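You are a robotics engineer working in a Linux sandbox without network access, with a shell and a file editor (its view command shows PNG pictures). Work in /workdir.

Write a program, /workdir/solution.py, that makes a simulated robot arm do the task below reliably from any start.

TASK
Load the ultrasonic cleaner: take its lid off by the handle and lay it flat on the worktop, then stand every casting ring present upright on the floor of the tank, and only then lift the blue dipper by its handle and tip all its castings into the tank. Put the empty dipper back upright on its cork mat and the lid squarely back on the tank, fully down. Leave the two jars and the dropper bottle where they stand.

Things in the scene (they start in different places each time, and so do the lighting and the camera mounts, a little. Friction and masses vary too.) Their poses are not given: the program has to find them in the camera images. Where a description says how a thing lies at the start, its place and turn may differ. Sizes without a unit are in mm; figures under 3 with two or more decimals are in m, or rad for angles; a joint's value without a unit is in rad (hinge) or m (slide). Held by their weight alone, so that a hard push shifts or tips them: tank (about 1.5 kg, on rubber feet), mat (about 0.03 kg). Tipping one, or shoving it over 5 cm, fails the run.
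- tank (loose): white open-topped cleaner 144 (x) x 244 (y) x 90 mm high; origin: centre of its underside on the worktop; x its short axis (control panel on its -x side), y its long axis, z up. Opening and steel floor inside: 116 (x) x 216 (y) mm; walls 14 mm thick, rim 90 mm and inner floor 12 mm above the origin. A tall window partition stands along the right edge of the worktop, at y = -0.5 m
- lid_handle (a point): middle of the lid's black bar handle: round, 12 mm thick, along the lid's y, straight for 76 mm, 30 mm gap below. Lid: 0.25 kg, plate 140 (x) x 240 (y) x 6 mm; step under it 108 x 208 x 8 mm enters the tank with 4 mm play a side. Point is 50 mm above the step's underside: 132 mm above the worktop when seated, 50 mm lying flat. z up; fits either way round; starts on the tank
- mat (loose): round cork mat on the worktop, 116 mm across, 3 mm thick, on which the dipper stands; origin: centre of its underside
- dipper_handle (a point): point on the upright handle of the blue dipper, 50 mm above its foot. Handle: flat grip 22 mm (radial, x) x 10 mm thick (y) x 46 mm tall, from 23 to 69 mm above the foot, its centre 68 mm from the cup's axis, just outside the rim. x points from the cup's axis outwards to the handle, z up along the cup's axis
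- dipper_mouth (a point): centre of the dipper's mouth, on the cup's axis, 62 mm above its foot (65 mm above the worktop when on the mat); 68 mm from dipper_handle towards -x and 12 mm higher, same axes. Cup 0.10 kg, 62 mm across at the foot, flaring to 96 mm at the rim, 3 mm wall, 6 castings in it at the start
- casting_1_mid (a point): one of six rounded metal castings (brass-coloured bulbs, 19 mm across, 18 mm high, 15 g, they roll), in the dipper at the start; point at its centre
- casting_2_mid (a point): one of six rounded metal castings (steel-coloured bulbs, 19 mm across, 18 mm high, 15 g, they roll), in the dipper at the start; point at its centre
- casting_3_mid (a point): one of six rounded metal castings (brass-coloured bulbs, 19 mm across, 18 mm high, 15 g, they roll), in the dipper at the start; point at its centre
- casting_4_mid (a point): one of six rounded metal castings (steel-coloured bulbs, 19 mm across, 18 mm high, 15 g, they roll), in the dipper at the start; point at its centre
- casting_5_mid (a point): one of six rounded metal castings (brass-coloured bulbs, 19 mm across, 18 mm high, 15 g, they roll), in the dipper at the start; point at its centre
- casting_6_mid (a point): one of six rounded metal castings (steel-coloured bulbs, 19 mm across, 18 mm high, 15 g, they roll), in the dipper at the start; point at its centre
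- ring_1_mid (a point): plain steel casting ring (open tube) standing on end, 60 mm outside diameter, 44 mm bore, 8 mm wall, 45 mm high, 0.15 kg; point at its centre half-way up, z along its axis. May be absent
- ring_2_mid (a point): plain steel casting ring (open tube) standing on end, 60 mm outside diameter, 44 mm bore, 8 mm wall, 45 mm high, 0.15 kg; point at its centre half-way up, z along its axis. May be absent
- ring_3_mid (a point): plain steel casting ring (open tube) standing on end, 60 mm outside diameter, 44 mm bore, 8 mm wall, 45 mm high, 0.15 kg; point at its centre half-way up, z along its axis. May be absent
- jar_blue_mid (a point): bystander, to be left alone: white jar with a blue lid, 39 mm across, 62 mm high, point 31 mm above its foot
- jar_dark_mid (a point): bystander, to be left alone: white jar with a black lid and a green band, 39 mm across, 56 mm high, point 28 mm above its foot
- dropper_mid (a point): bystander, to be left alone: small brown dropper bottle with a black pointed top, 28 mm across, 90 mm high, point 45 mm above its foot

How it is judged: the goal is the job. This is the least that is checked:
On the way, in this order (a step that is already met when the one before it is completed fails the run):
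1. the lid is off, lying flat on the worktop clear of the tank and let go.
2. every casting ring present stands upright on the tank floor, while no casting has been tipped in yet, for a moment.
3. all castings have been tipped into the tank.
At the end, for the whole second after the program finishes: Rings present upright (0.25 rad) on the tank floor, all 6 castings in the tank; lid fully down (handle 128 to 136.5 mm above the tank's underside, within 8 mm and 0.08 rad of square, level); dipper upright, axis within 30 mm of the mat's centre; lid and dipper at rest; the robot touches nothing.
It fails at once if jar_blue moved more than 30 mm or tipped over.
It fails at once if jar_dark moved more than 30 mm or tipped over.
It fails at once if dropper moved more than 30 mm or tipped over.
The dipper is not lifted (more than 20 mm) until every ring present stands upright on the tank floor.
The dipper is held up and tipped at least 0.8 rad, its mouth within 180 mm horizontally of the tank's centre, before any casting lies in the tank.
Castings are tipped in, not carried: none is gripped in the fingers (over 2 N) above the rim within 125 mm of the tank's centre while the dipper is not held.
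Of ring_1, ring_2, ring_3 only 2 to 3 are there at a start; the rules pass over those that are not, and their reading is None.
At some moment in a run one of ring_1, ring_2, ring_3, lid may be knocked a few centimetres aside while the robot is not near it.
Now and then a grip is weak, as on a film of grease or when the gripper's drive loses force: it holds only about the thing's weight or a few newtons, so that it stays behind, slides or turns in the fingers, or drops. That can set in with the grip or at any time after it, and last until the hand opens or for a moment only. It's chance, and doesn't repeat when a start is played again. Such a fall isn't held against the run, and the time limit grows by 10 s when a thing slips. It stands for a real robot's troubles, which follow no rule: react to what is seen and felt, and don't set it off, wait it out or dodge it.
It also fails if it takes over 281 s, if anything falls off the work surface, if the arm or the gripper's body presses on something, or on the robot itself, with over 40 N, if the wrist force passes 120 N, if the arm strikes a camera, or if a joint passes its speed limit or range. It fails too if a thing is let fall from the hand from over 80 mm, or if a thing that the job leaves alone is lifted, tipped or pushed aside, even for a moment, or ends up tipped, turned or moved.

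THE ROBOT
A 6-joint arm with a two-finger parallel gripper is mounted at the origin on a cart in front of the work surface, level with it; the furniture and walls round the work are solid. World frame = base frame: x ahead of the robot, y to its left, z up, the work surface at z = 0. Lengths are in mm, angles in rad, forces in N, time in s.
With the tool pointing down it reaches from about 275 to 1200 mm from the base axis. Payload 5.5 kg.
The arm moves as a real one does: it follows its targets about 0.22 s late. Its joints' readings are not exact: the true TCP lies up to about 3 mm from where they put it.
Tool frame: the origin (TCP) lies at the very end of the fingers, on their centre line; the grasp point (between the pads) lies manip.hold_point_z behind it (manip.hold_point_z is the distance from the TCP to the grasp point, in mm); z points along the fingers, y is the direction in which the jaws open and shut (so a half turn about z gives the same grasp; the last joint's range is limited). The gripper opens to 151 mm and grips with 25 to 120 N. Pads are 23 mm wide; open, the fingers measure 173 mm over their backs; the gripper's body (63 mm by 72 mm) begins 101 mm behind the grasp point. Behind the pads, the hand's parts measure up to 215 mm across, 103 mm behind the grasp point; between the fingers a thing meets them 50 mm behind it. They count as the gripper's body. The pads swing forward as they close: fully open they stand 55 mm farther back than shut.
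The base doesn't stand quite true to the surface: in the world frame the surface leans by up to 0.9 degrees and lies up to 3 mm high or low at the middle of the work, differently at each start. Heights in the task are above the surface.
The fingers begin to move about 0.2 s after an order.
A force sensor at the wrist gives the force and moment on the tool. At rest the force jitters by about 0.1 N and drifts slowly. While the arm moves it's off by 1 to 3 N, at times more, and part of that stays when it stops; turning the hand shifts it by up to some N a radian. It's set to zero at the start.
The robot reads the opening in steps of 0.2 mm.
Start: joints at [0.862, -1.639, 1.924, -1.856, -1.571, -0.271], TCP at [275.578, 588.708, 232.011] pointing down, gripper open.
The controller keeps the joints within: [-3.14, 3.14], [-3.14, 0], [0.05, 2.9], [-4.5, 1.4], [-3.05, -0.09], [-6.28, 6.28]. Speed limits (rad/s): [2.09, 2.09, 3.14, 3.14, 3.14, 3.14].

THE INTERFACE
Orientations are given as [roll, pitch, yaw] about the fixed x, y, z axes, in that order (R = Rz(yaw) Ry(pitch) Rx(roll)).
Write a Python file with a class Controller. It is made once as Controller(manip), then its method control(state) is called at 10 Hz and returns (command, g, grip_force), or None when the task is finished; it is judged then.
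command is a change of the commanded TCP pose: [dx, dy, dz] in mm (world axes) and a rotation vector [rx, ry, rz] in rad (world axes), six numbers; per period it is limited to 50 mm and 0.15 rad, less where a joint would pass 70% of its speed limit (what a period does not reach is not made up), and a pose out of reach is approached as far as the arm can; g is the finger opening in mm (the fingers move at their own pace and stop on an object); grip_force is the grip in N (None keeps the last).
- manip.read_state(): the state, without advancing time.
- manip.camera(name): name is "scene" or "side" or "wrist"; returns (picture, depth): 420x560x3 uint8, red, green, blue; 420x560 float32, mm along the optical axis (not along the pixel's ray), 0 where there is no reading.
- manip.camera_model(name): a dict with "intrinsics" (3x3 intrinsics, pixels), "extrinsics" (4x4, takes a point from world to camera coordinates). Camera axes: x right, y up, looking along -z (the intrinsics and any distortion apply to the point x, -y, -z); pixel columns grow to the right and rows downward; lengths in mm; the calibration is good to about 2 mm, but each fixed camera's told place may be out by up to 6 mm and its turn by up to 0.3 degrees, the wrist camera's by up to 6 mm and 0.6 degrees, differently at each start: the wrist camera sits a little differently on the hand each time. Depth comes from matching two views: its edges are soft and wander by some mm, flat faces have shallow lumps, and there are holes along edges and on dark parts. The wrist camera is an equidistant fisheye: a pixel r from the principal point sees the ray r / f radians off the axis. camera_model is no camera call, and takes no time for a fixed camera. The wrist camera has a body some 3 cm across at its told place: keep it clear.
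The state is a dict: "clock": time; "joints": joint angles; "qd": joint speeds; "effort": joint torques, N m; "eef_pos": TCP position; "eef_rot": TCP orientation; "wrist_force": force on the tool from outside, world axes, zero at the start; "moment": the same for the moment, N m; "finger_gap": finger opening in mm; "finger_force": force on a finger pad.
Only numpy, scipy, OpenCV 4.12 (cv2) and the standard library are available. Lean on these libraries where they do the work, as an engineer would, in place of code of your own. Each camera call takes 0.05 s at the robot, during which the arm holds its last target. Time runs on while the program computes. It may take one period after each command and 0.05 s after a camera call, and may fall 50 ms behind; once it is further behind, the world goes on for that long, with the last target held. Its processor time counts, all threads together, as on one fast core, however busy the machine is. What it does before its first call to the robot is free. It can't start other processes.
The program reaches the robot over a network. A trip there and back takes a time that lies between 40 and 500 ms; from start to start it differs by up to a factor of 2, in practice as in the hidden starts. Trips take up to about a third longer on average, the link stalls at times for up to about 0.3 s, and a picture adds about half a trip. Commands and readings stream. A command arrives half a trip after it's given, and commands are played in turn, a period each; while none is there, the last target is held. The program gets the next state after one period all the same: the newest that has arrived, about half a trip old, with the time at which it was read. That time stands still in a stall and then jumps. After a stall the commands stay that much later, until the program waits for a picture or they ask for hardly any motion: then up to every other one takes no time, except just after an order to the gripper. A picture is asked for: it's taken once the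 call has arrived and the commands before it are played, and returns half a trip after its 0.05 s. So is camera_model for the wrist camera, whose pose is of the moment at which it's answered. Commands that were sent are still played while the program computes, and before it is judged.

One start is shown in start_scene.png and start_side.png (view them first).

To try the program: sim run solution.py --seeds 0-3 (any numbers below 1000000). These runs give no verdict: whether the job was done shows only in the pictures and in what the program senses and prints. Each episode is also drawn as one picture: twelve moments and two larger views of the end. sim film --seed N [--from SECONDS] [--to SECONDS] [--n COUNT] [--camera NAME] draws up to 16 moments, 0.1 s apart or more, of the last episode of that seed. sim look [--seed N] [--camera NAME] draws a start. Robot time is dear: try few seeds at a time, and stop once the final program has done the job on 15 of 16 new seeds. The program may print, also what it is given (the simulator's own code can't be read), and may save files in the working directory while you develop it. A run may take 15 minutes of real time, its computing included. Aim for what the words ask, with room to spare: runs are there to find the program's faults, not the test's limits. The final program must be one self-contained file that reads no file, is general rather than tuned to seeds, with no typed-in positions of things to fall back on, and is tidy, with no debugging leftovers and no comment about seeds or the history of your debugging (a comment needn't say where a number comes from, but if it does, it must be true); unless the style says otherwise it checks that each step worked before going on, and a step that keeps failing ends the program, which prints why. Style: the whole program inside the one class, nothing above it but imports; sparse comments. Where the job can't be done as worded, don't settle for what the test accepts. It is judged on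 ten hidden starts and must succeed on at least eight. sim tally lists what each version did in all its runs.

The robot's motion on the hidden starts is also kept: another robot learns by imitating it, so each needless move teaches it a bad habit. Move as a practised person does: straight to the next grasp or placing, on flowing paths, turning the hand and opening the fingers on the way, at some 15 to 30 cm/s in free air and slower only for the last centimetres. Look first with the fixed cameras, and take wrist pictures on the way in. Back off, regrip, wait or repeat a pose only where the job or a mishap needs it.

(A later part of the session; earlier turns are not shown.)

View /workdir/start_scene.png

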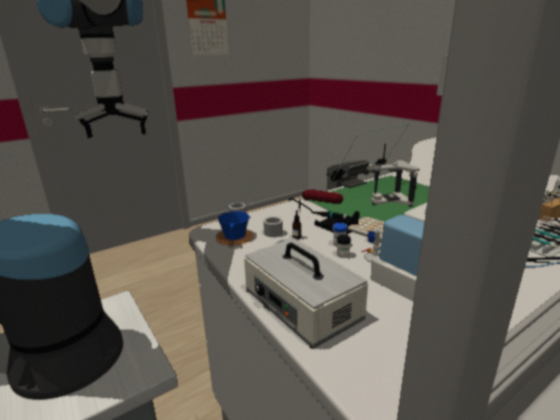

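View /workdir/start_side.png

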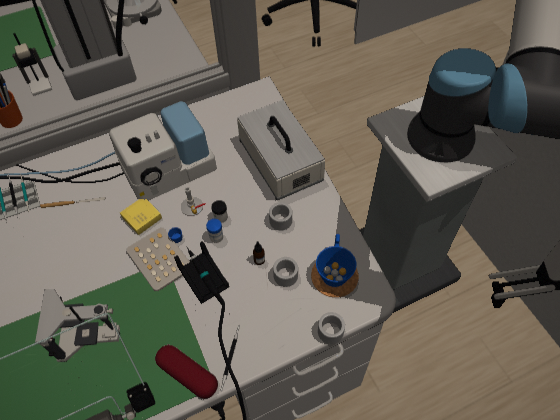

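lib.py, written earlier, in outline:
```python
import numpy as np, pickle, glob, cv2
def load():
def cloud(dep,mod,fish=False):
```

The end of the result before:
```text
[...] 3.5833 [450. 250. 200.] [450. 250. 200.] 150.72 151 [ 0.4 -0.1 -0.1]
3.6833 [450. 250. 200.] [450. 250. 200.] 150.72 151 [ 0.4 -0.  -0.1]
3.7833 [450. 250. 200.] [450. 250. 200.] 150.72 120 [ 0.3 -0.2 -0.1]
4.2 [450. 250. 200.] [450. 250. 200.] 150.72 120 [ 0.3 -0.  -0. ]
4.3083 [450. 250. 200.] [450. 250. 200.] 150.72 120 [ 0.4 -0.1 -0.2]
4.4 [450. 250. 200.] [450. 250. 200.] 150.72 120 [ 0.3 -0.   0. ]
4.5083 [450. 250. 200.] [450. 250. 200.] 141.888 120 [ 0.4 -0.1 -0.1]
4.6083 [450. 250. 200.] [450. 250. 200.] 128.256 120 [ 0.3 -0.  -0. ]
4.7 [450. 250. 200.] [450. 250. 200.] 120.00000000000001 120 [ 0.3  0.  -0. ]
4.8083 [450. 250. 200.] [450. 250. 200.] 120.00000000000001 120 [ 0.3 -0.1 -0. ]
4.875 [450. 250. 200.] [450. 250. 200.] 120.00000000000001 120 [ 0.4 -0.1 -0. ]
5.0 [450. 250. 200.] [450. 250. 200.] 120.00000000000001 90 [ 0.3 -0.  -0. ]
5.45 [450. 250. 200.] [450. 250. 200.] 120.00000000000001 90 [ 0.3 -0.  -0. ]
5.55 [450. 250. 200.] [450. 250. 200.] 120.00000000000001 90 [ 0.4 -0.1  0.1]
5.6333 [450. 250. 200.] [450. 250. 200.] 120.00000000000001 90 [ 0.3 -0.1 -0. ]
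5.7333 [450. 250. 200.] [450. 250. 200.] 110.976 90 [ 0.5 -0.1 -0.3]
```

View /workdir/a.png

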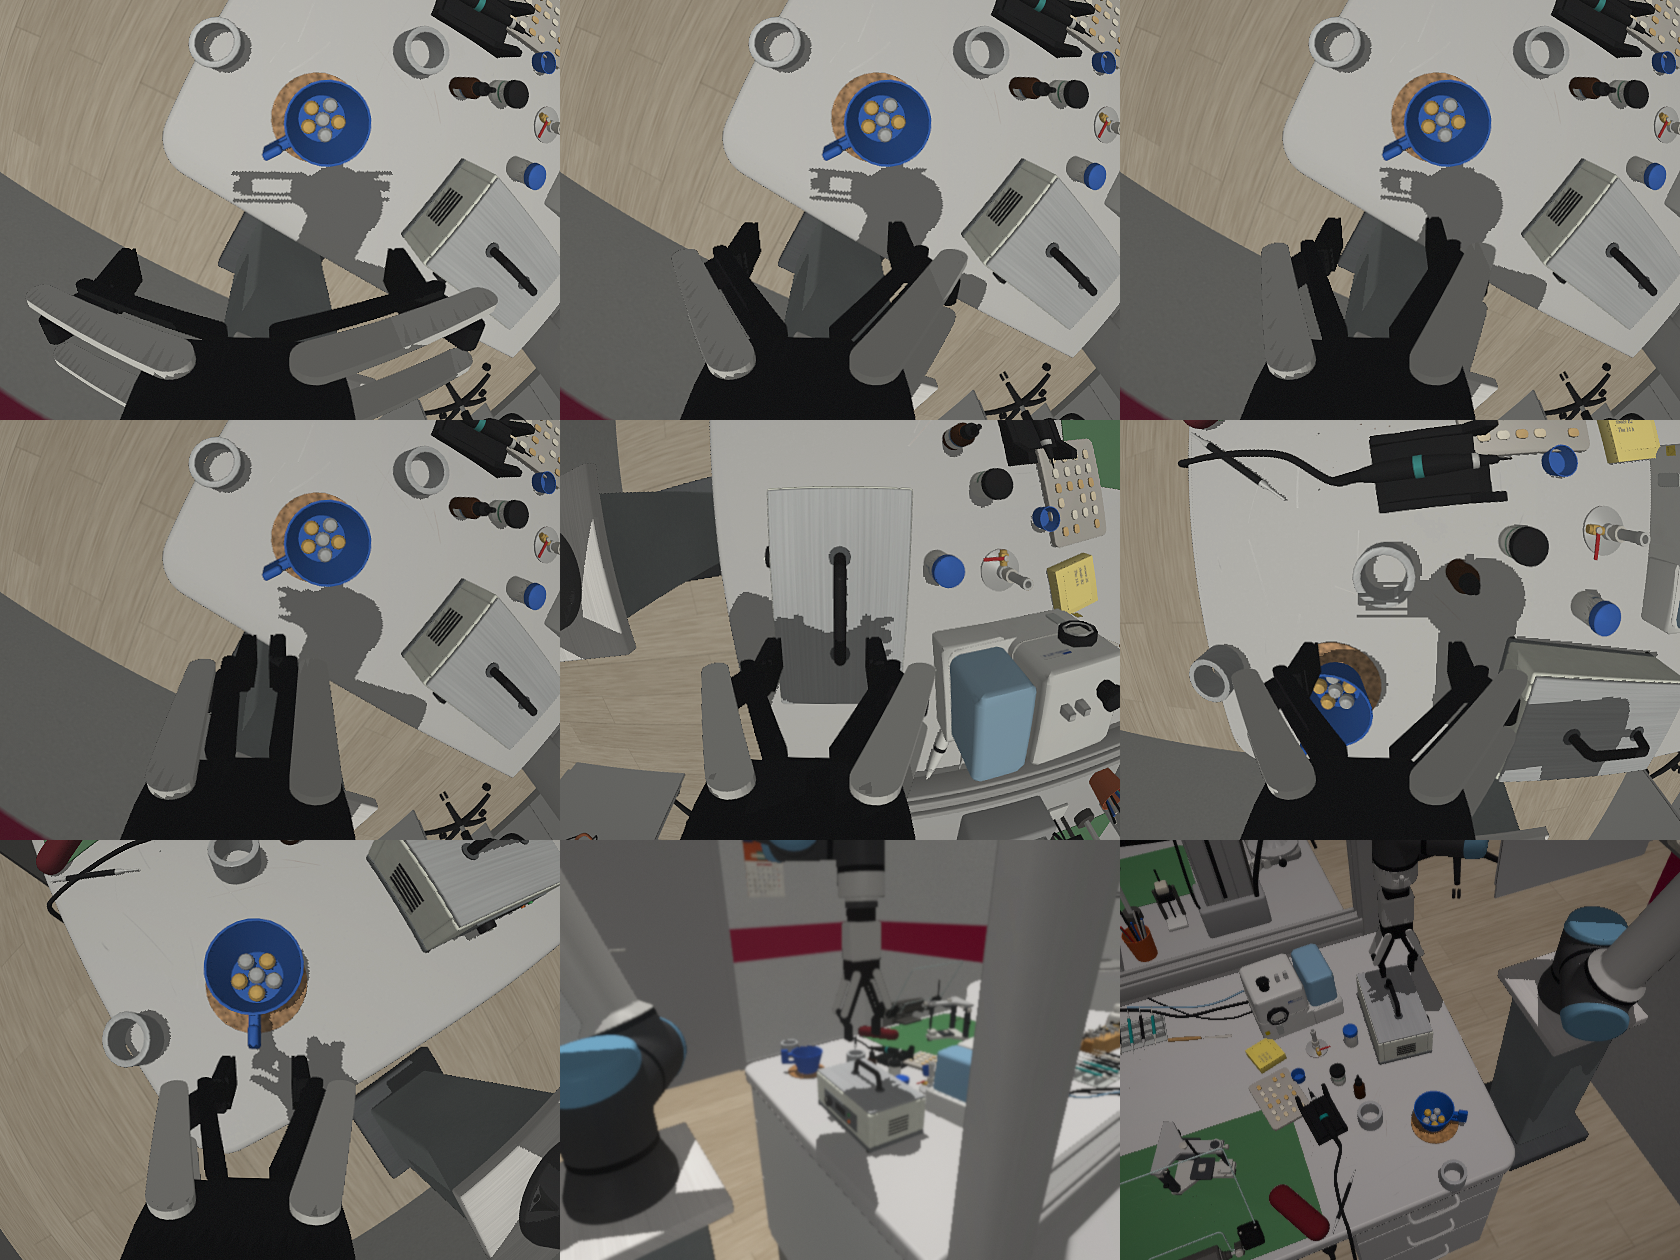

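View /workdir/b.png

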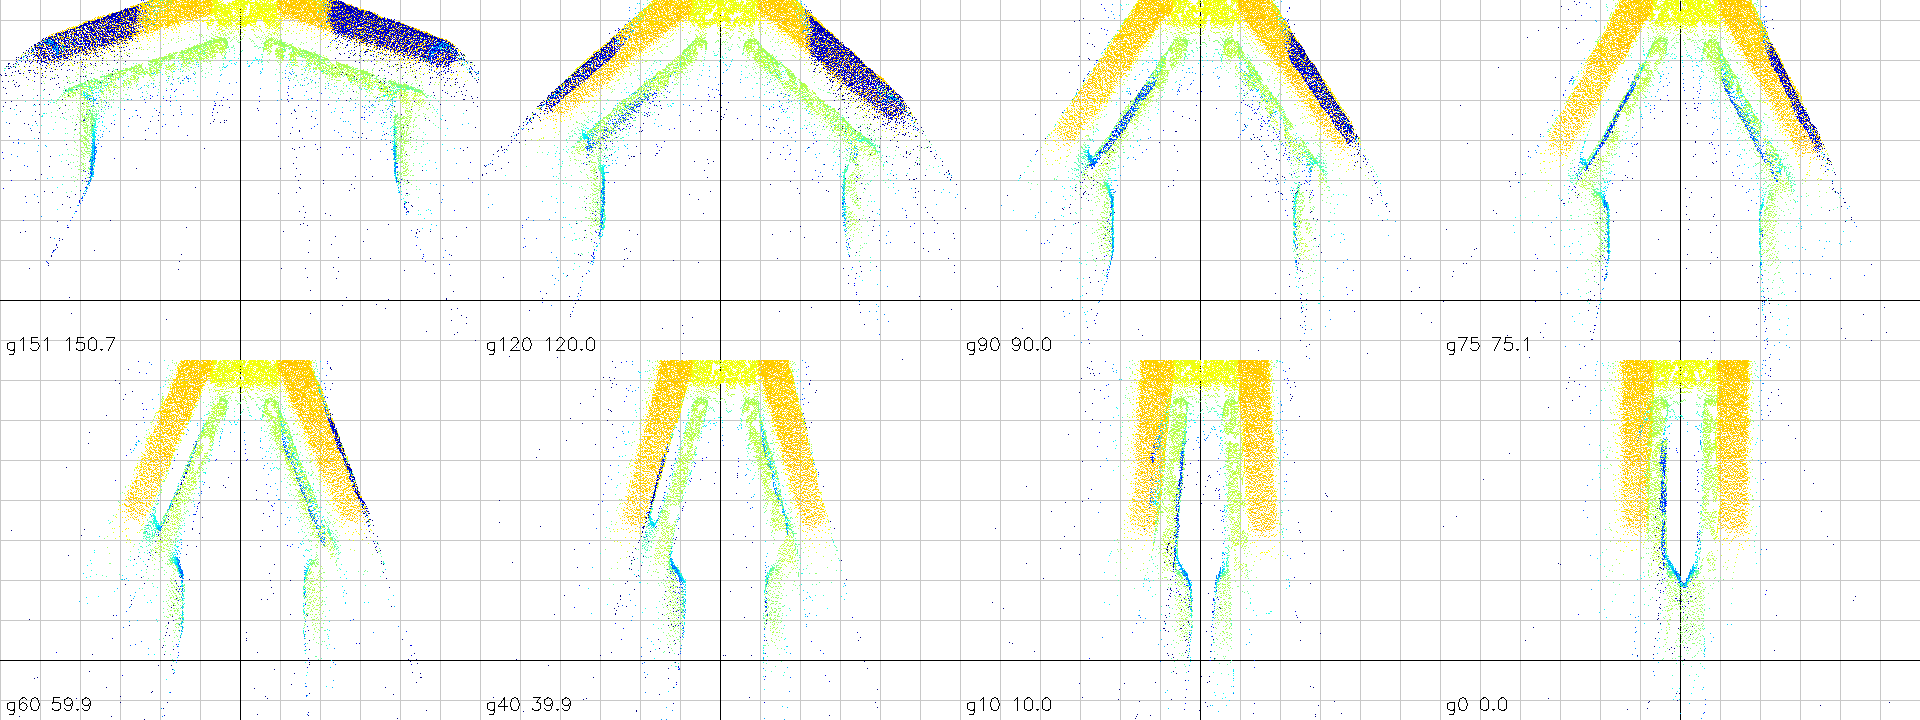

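```bash
cd /workdir; cat > v4.py <<'E'
from lib import *
D=load()
im=D[5]['wrist'][0][0][230:420,10:510,::-1]
I=cv2.resize((255*(im/255.)**.6).astype(np.uint8),None,fx=4,fy=4,interpolation=cv2.INTER_CUBIC)
for u in range(20,510,20): cv2.line(I,((u-10)*4+2,0),((u-10)*4+2,760),(0,200,0),1);cv2.putText(I,str(u),((u-10)*4+4,12),0,.45,(0,0,255))
for v in range(240,420,20): cv2.line(I,(0,(v-230)*4+2),(2000,(v-230)*4+2),(0,200,0),1);cv2.putText(I,str(v),(0,(v-230)*4),0,.45,(0,0,255))
cv2.imwrite('a.png',I)
cv2.imwrite('b.png',np.vstack([np.hstack([D[4*j+i]['wrist'][0][0][230:,20:510,::-1] for i in range(4)]) for j in range(7)]))
E
python3 v4.py
```

View /workdir/a.png

View /workdir/b.png

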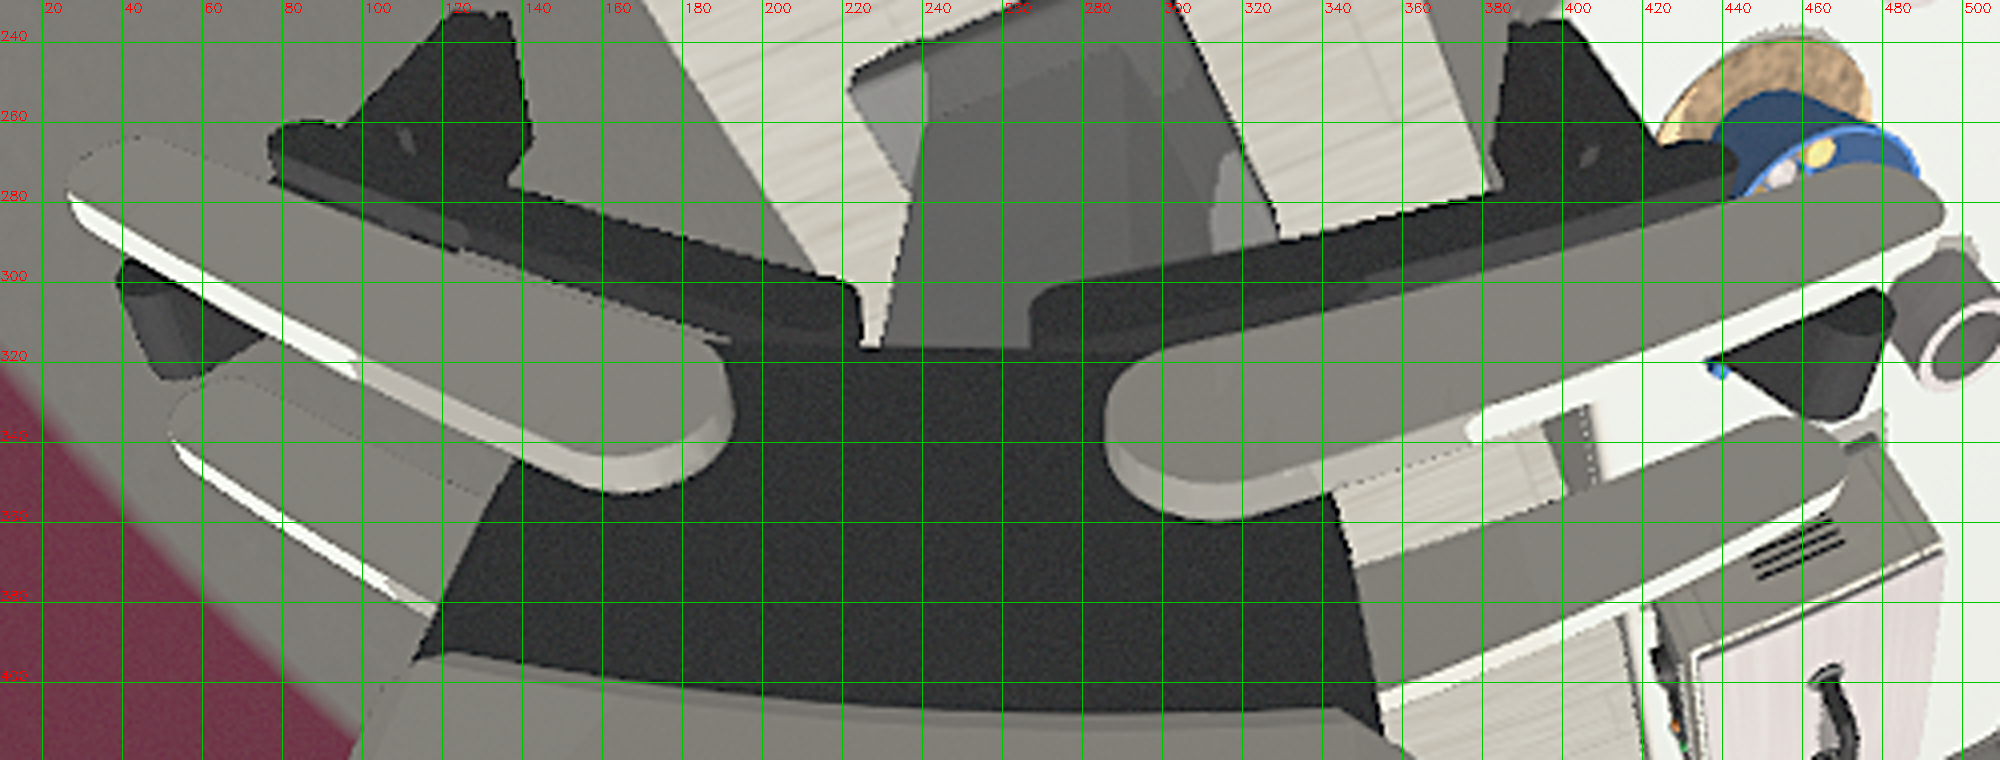

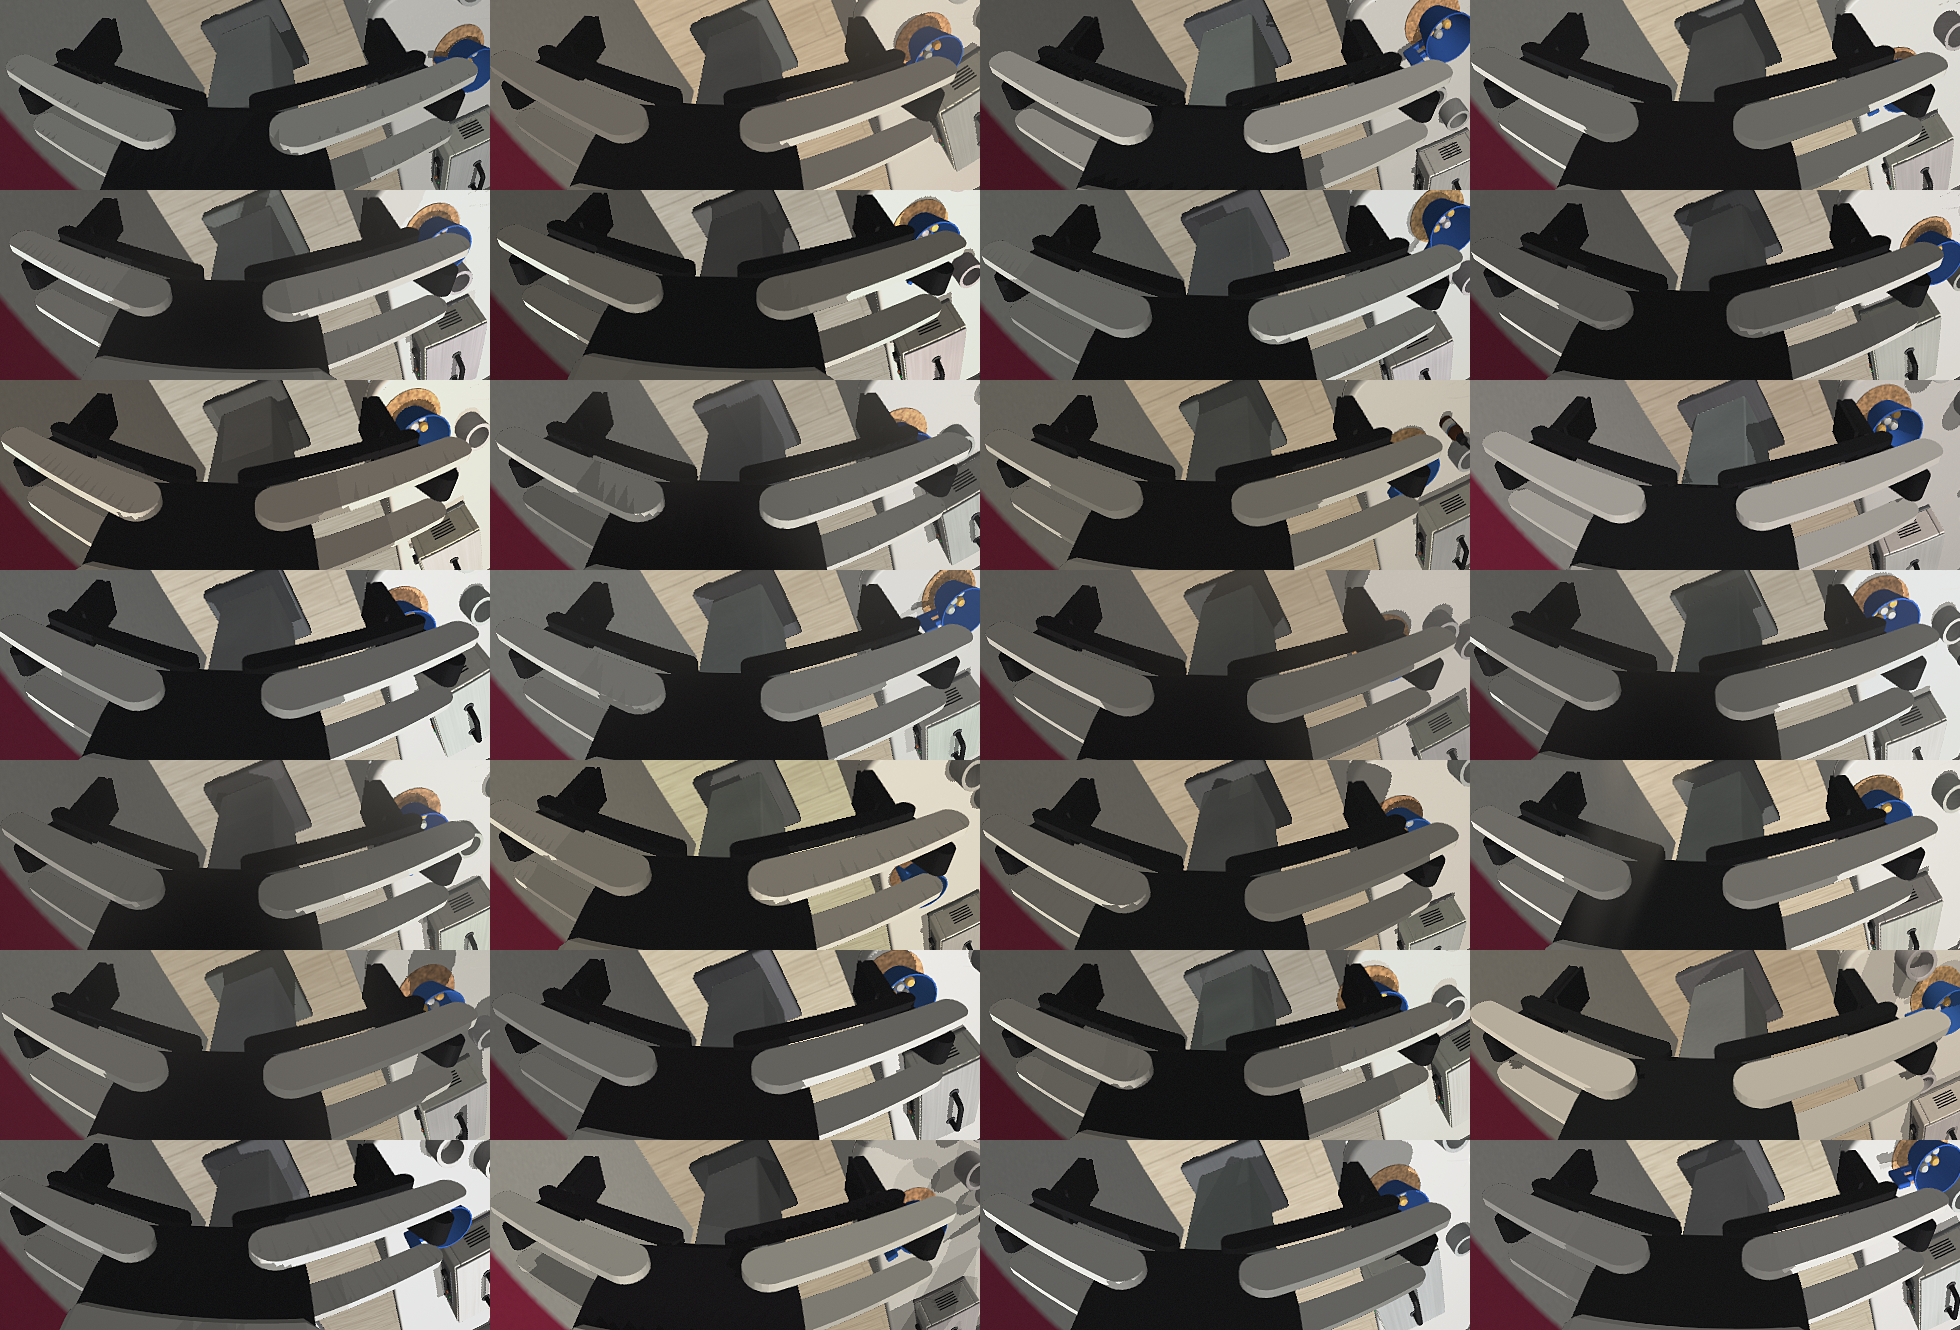

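```bash
cd /workdir; cat > cal.py <<'E'
from lib import *
from scipy.spatial.transform import Rotation as R
from scipy.ndimage import map_coordinates
from scipy.optimize import least_squares
np.set_printoptions(suppress=True,linewidth=150,precision=2)
D=load()
S=np.array([[99,257,118,236],[122,232.5,134,232.5],[137.7,237,141.3,258],[142,277.5,172,285.5],[185,289.5,214,298],[224.5,305,224.5,313],[235,316.5,262,316.5],[267,313,267,307],[282,299,322,291],[335,288,376,278.5],[383,261,386.3,239],[389,234.5,399,234.5],[405,239,420,260],
[285.5,331,285.5,339],[307,359,318,359],[192.7,336,192.3,329],[160,352.3,169,352.3],[120,378,134,350],[344.5,358,352.5,396],[48,321,39.5,305],[482,313,475.5,329]],float)
d=D[5];(im,dep),_,mod=d['wrist'];K=mod['intrinsics']
T=np.eye(4);T[:3,:3]=R.from_euler('xyz',d['st']['eef_rot']).as_matrix();T[:3,3]=d['st']['eef_pos']
C=np.linalg.inv(mod['extrinsics']@T) # cam->tool
def ray(uv):
    x=(uv-K[:2,2])/K[0,0];r=np.linalg.norm(x,axis=-1,keepdims=True);x=x*np.tan(r)/r
    return np.c_[x[:,0],-x[:,1],-np.ones(len(x))]
uv=S.reshape(-1,2)
# depth guess by known tool-x or tool-z
dz=[]
for u,v in uv:
    w=dep[int(v)-3:int(v)+4,int(u)-3:int(u)+4];w=w[(w>0)&(w<260)];dz.append(np.median(w) if len(w) else 0)
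X=(ray(uv)*np.array(dz)[:,None])@C[:3,:3].T+C[:3,3]
print(np.c_[S,np.reshape(dz,(-1,2)),X.reshape(-1,6)])
pickle.dump((S,C,K,X),open('d/S.pkl','wb'))
E
python3 cal.py
```

```text
[[  99.    257.    118.    236.    159.25  183.83   16.27  -83.63  -83.99   16.34  -84.23  -57.65]
 [ 122.    232.5   134.    232.5   198.19  200.76   12.14  -88.96  -43.88   11.22  -81.15  -41.48]
 [ 137.7   237.    141.3   258.    192.81  192.3    12.1   -74.69  -49.67    0.05  -72.41  -54.83]
 [ 142.    277.5   172.    285.5   144.64  162.36   15.69  -50.44  -99.91    2.41  -41.5   -86.02]
 [ 185.    289.5   214.    298.    149.65  151.26    8.4   -30.37  -97.35    4.08  -16.57  -97.31]
 [ 224.5   305.    224.5   313.    126.83  123.16   16.74   -6.98 -118.63   16.02   -6.41 -122.84]
 [ 235.    316.5   262.    316.5   126.38  119.09   12.61   -2.81 -120.7    17.81    8.52 -126.53]
 [ 267.    313.    267.    307.    124.61    0.     15.46   10.1  -121.52   98.53   16.88 -223.15]
 [ 282.    299.    322.    291.    137.13  134.85   13.07   15.86 -109.04   17.62   32.56 -109.76]
 [ 335.    288.    376.    278.5   136.28  148.53   17.87   38.25 -108.13   14.29   59.63  -96.42]
 [ 383.    261.    386.3   239.    196.64  195.58   -2.82   77.64  -51.47   10.4    79.09  -47.55]
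 [ 389.    234.5   399.    234.5   221.62  189.51    1.55   89.31  -23.07   15.5    85.21  -52.1 ]
 [ 405.    239.    420.    260.    186.59  163.74   14.22   88.06  -55.72   13.91   88.42  -80.31]
 [ 285.5   331.    285.5   339.    105.4   101.55   22.26   17.24 -139.5    22.39   17.23 -143.57]
 [ 307.    359.    318.    359.     94.01   94.05   21.58   23.77 -151.96   21.46   27.16 -151.97]
 [ 192.7   336.    192.3   329.    101.61  102.48   22.23  -13.56 -143.53   23.98  -13.78 -141.92]
 [ 160.    352.3   169.    352.3    93.94   94.     21.61  -22.86 -151.96   21.89  -19.73 -151.8 ]
 [ 120.    378.    134.    350.    110.69  106.23   -5.76  -49.77 -144.47   11.17  -38.75 -142.78]
 [ 344.5   358.    352.5   396.     99.76  105.2    16.74   36.53 -147.67   -3.02   41.53 -149.42]
 [  48.    321.     39.5   305.    134.96  135.75   -5.13 -106.15 -118.17    1.94 -111.7  -114.62]
 [ 482.    313.    475.5   329.    131.74  132.42    4.87  109.87 -118.06   -2.91  107.66 -120.31]]
```

```bash
cd /workdir; cat > cal2.py <<'E'
from lib import *
from scipy.spatial.transform import Rotation as R
from scipy.ndimage import map_coordinates
from scipy.optimize import least_squares
np.set_printoptions(suppress=True,linewidth=150,precision=2)
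D=load()
S,C,K,X=pickle.load(open('d/S.pkl','rb'))
def ray(uv):
    x=(uv-K[:2,2])/K[0,0];r=np.linalg.norm(x,axis=-1,keepdims=True);x=x*np.tan(r)/r
    return np.c_[x[:,0],-x[:,1],-np.ones(len(x))]
tx=np.array([15,15,15,15,15,0,15,15,15,15,16,16,18,18,16,16,15,15,15,15,0,15,15,15,15,15,22,22,22,22,22,22,22,22,-5,11,16,-3,-5,2,4,-3.])
r=ray(S.reshape(-1,2))@C[:3,:3].T
X=C[:3,3]+r*((tx-C[0,3])/r[:,0])[:,None]
tx[[4,5,20,21]]=[15,2,2,15]
X=C[:3,3]+r*((tx-C[0,3])/r[:,0])[:,None]
X=X.reshape(-1,2,3)
def proj(P,x):
    q=(P-C[:3,3]-x[:3])@(R.from_rotvec(x[3:]/200).as_matrix()@C[:3,:3])
    h=np.hypot(q[:,0],q[:,1]);th=np.arctan2(h,-q[:,2])/h*K[0,0]
    return np.c_[q[:,0]*th,-q[:,1]*th]+K[:2,2]
u=np.linspace(0,1,6)[None,:,None]
def pts(X): return (X[:,:1]*(1-u)+X[:,1:]*u).reshape(-1,3),np.repeat(X[:,1]-X[:,0],6,0)
def fit(im,X):
    G=cv2.GaussianBlur(np.log(im.astype(np.float32).mean(2)+10),(0,0),.7)
    P,t=pts(X);t=t/np.linalg.norm(t,axis=1,keepdims=True)
    def nrm(x):
        p=proj(P,x);d=proj(P+t*.1,x)-p;d/=np.linalg.norm(d,axis=1,keepdims=True);return p,np.c_[d[:,1],-d[:,0]]
    smp=lambda q:map_coordinates(G,[q[...,1],q[...,0]],order=1,mode='nearest')
    best=None
    g=np.arange(-9,9.1,1.5)
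    xs=np.array([[a,b,c,0,0,0] for a in g for b in g for c in g[::2]])
    p,n=nrm(np.zeros(6))
    J=np.stack([proj(P,e)-p for e in np.eye(6)],-1)
    q=p+np.einsum('ijk,nk->nij',J,xs)
    sc=np.clip(smp(q+2.5*n)-smp(q-2.5*n),-.5,.5).sum(1);x=xs[sc.argmax()]
    for reach in (6,3,2):
        p,n=nrm(x);s=np.arange(-reach,reach+.1,.25)
        q=p[:,None]+s[None,:,None]*n[:,None];gr=smp(q+.7*n[:,None])-smp(q-.7*n[:,None])
        i=gr.argmax(1);ok=gr.max(1)>.08;tg=q[np.arange(len(p)),i]
        o=least_squares(lambda x:np.r_[((proj(P,x)-tg)*n).sum(1)*ok/.5,x[:3]/5,x[3:]/1.5],x,loss='soft_l1');x=o.x
    return x,tg,n,ok,np.median(abs(o.fun))*.5
for it in range(3):
    F=[fit(d['wrist'][0][0],X) for d in D]
    xs=np.array([f[0] for f in F]);X0=X.copy()
    def res(z):
        Xz=z[:X.size].reshape(X.shape);xz=z[X.size:].reshape(-1,6);P,_=pts(Xz)
        return np.concatenate([((proj(P,x)-f[1])*f[2]).sum(1)*f[3]/.4 for x,f in zip(xz,F)]+[(Xz-X0-(Xz-X0).mean((0,1))).ravel()/2,xz.mean(0)*30,xz[:,3:].ravel()/1.5])
    o=least_squares(res,np.r_[(X-xs[:,:3].mean(0)).ravel(),(xs-xs.mean(0)).ravel()],loss='soft_l1',max_nfev=15)
    X=o.x[:X.size].reshape(X.shape);print(xs.mean(0),xs.std(0),np.mean([f[4] for f in F]))
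F=[fit(d['wrist'][0][0],X) for d in D]
for f in F: print(f[0],np.linalg.norm(f[0][:3]).round(1),f[3].mean().round(2),round(f[4],2))
print(X.reshape(-1,6));pickle.dump(X,open('d/X.pkl','wb'))
E
time python3 cal2.py
```

```text
[ 4.53  2.12  3.86 -0.18  0.47  1.03] [2.62 2.21 2.36 0.92 0.83 0.76] 0.3790930034487324
[ 0.17  0.07  0.04  0.12 -0.21  0.01] [2.63 2.23 2.39 0.93 0.8  0.76] 0.22427118994292247
[-0.04  0.27  0.02  0.24  0.03  0.08] [2.63 2.28 2.42 0.92 0.77 0.75] 0.22097857287801798
[ 2.44 -3.23  0.83 -1.73  0.06  0.32] 4.1 0.91 0.23
[ 1.36  4.01 -0.02 -0.22  0.29  0.85] 4.2 0.9 0.22
[ 3.85 -0.8  -1.41  1.22 -0.04 -0.85] 4.2 0.91 0.21
[-1.64 -1.04  1.14 -0.87  0.58  0.14] 2.2 0.91 0.21
[-2.06 -0.26 -6.18 -0.46  0.92  1.17] 6.5 0.89 0.23
[-4.86 -2.15 -4.1   0.19  0.26 -0.95] 6.7 0.89 0.21
[-0.99 -2.48  3.13 -0.73  0.22  0.41] 4.1 0.91 0.22
[-1.4   2.19 -0.16  0.51  1.26  1.28] 2.6 0.9 0.15
[ 0.51  2.39  0.27  1.42  0.2  -0.56] 2.5 0.91 0.22
[-0.24 -2.47  1.06  0.32 -1.21  0.35] 2.7 0.91 0.22
[ 3.17  3.3  -3.56 -0.64 -0.22  0.56] 5.8 0.9 0.23
[ 4.05 -0.83 -2.82  1.83  0.38  0.17] 5.0 0.92 0.23
[-3.13 -0.65  2.42 -0.67  0.25 -0.69] 4.0 0.91 0.22
[-0.09 -2.8   2.09  0.98 -1.31 -0.02] 3.5 0.91 0.22
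[ 2.27 -2.35  0.48 -0.8  -0.78 -0.06] 3.3 0.91 0.23
[-2.89  4.69  1.92 -0.55  1.58 -0.26] 5.8 0.89 0.22
[ 2.16  1.14  2.3   0.8   0.03 -0.16] 3.4 0.89 0.21
[-4.54  1.    2.35  1.29  0.08 -1.06] 5.2 0.91 0.23
[ 2.75 -1.32  3.53  0.36 -0.59 -0.87] 4.7 0.9 0.2
[ 1.57  2.39 -0.37  0.32 -1.31 -1.36] 2.9 0.9 0.17
[-1.85 -0.88  0.84 -0.61  1.06  0.26] 2.2 0.91 0.2
[-2.7   0.58  0.39  1.47 -0.15  0.51] 2.8 0.9 0.24
[ 2.11 -0.35 -2.47  0.34 -0.77  1.27] 3.3 0.91 0.23
[-0.13 -0.54  3.58  0.98  0.71 -0.54] 3.6 0.9 0.21
[-5.04  3.97 -3.45 -0.72 -0.14  0.57] 7.3 0.91 0.2
[ 2.62  3.12  0.2  -1.1  -1.21  0.73] 4.1 0.9 0.24
[ 3.68 -0.13  0.72 -0.58  0.24 -1.47] 3.8 0.9 0.24
[-0.46 -3.09 -2.93  1.07 -0.62  0.46] 4.3 0.91 0.24
[[  11.74  -84.79  -87.87   11.75  -84.86  -60.99]
 [  10.52  -87.04  -54.68   10.78  -78.21  -55.9 ]
 [   9.81  -75.85  -55.36   -3.21  -75.74  -55.61]
 [  12.65  -52.64 -106.07   12.24  -35.42 -111.39]
 [  11.52  -28.33 -112.95   12.6   -14.16 -118.89]
 [   7.38   -8.82 -122.49    6.95   -8.54 -128.4 ]
 [   4.68   -4.4  -120.65    5.8     6.75 -121.88]
 [   6.98    8.45 -127.06    8.65    8.08 -122.72]
 [  12.54   14.81 -118.53   11.95   31.76 -112.19]
 [  12.57   37.81 -111.     12.45   57.95 -104.11]
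 [  -3.3    74.92  -57.98    9.77   75.55  -56.29]
 [  11.86   77.94  -58.26   12.21   84.33  -57.61]
 [  10.47   86.07  -63.31    8.9    87.34  -88.13]
 [  19.29   15.47 -144.94   14.54   15.72 -147.56]
 [  15.36   22.13 -154.73   15.31   25.44 -154.8 ]
 [  15.68  -16.55 -149.92   14.75  -16.29 -144.87]
 [  15.17  -24.14 -154.61   15.07  -21.49 -154.08]
 [   0.29  -43.83 -194.94   14.55  -35.3  -167.98]
 [  13.66   34.6  -166.41   -6.44   38.07 -170.01]
 [  -6.18 -104.3  -126.25    3.75 -106.82 -124.02]
 [   1.81  104.72 -125.83   -6.89  103.99 -126.56]]

real	0m30.015s
user	1m3.512s
sys	0m0.967s
```

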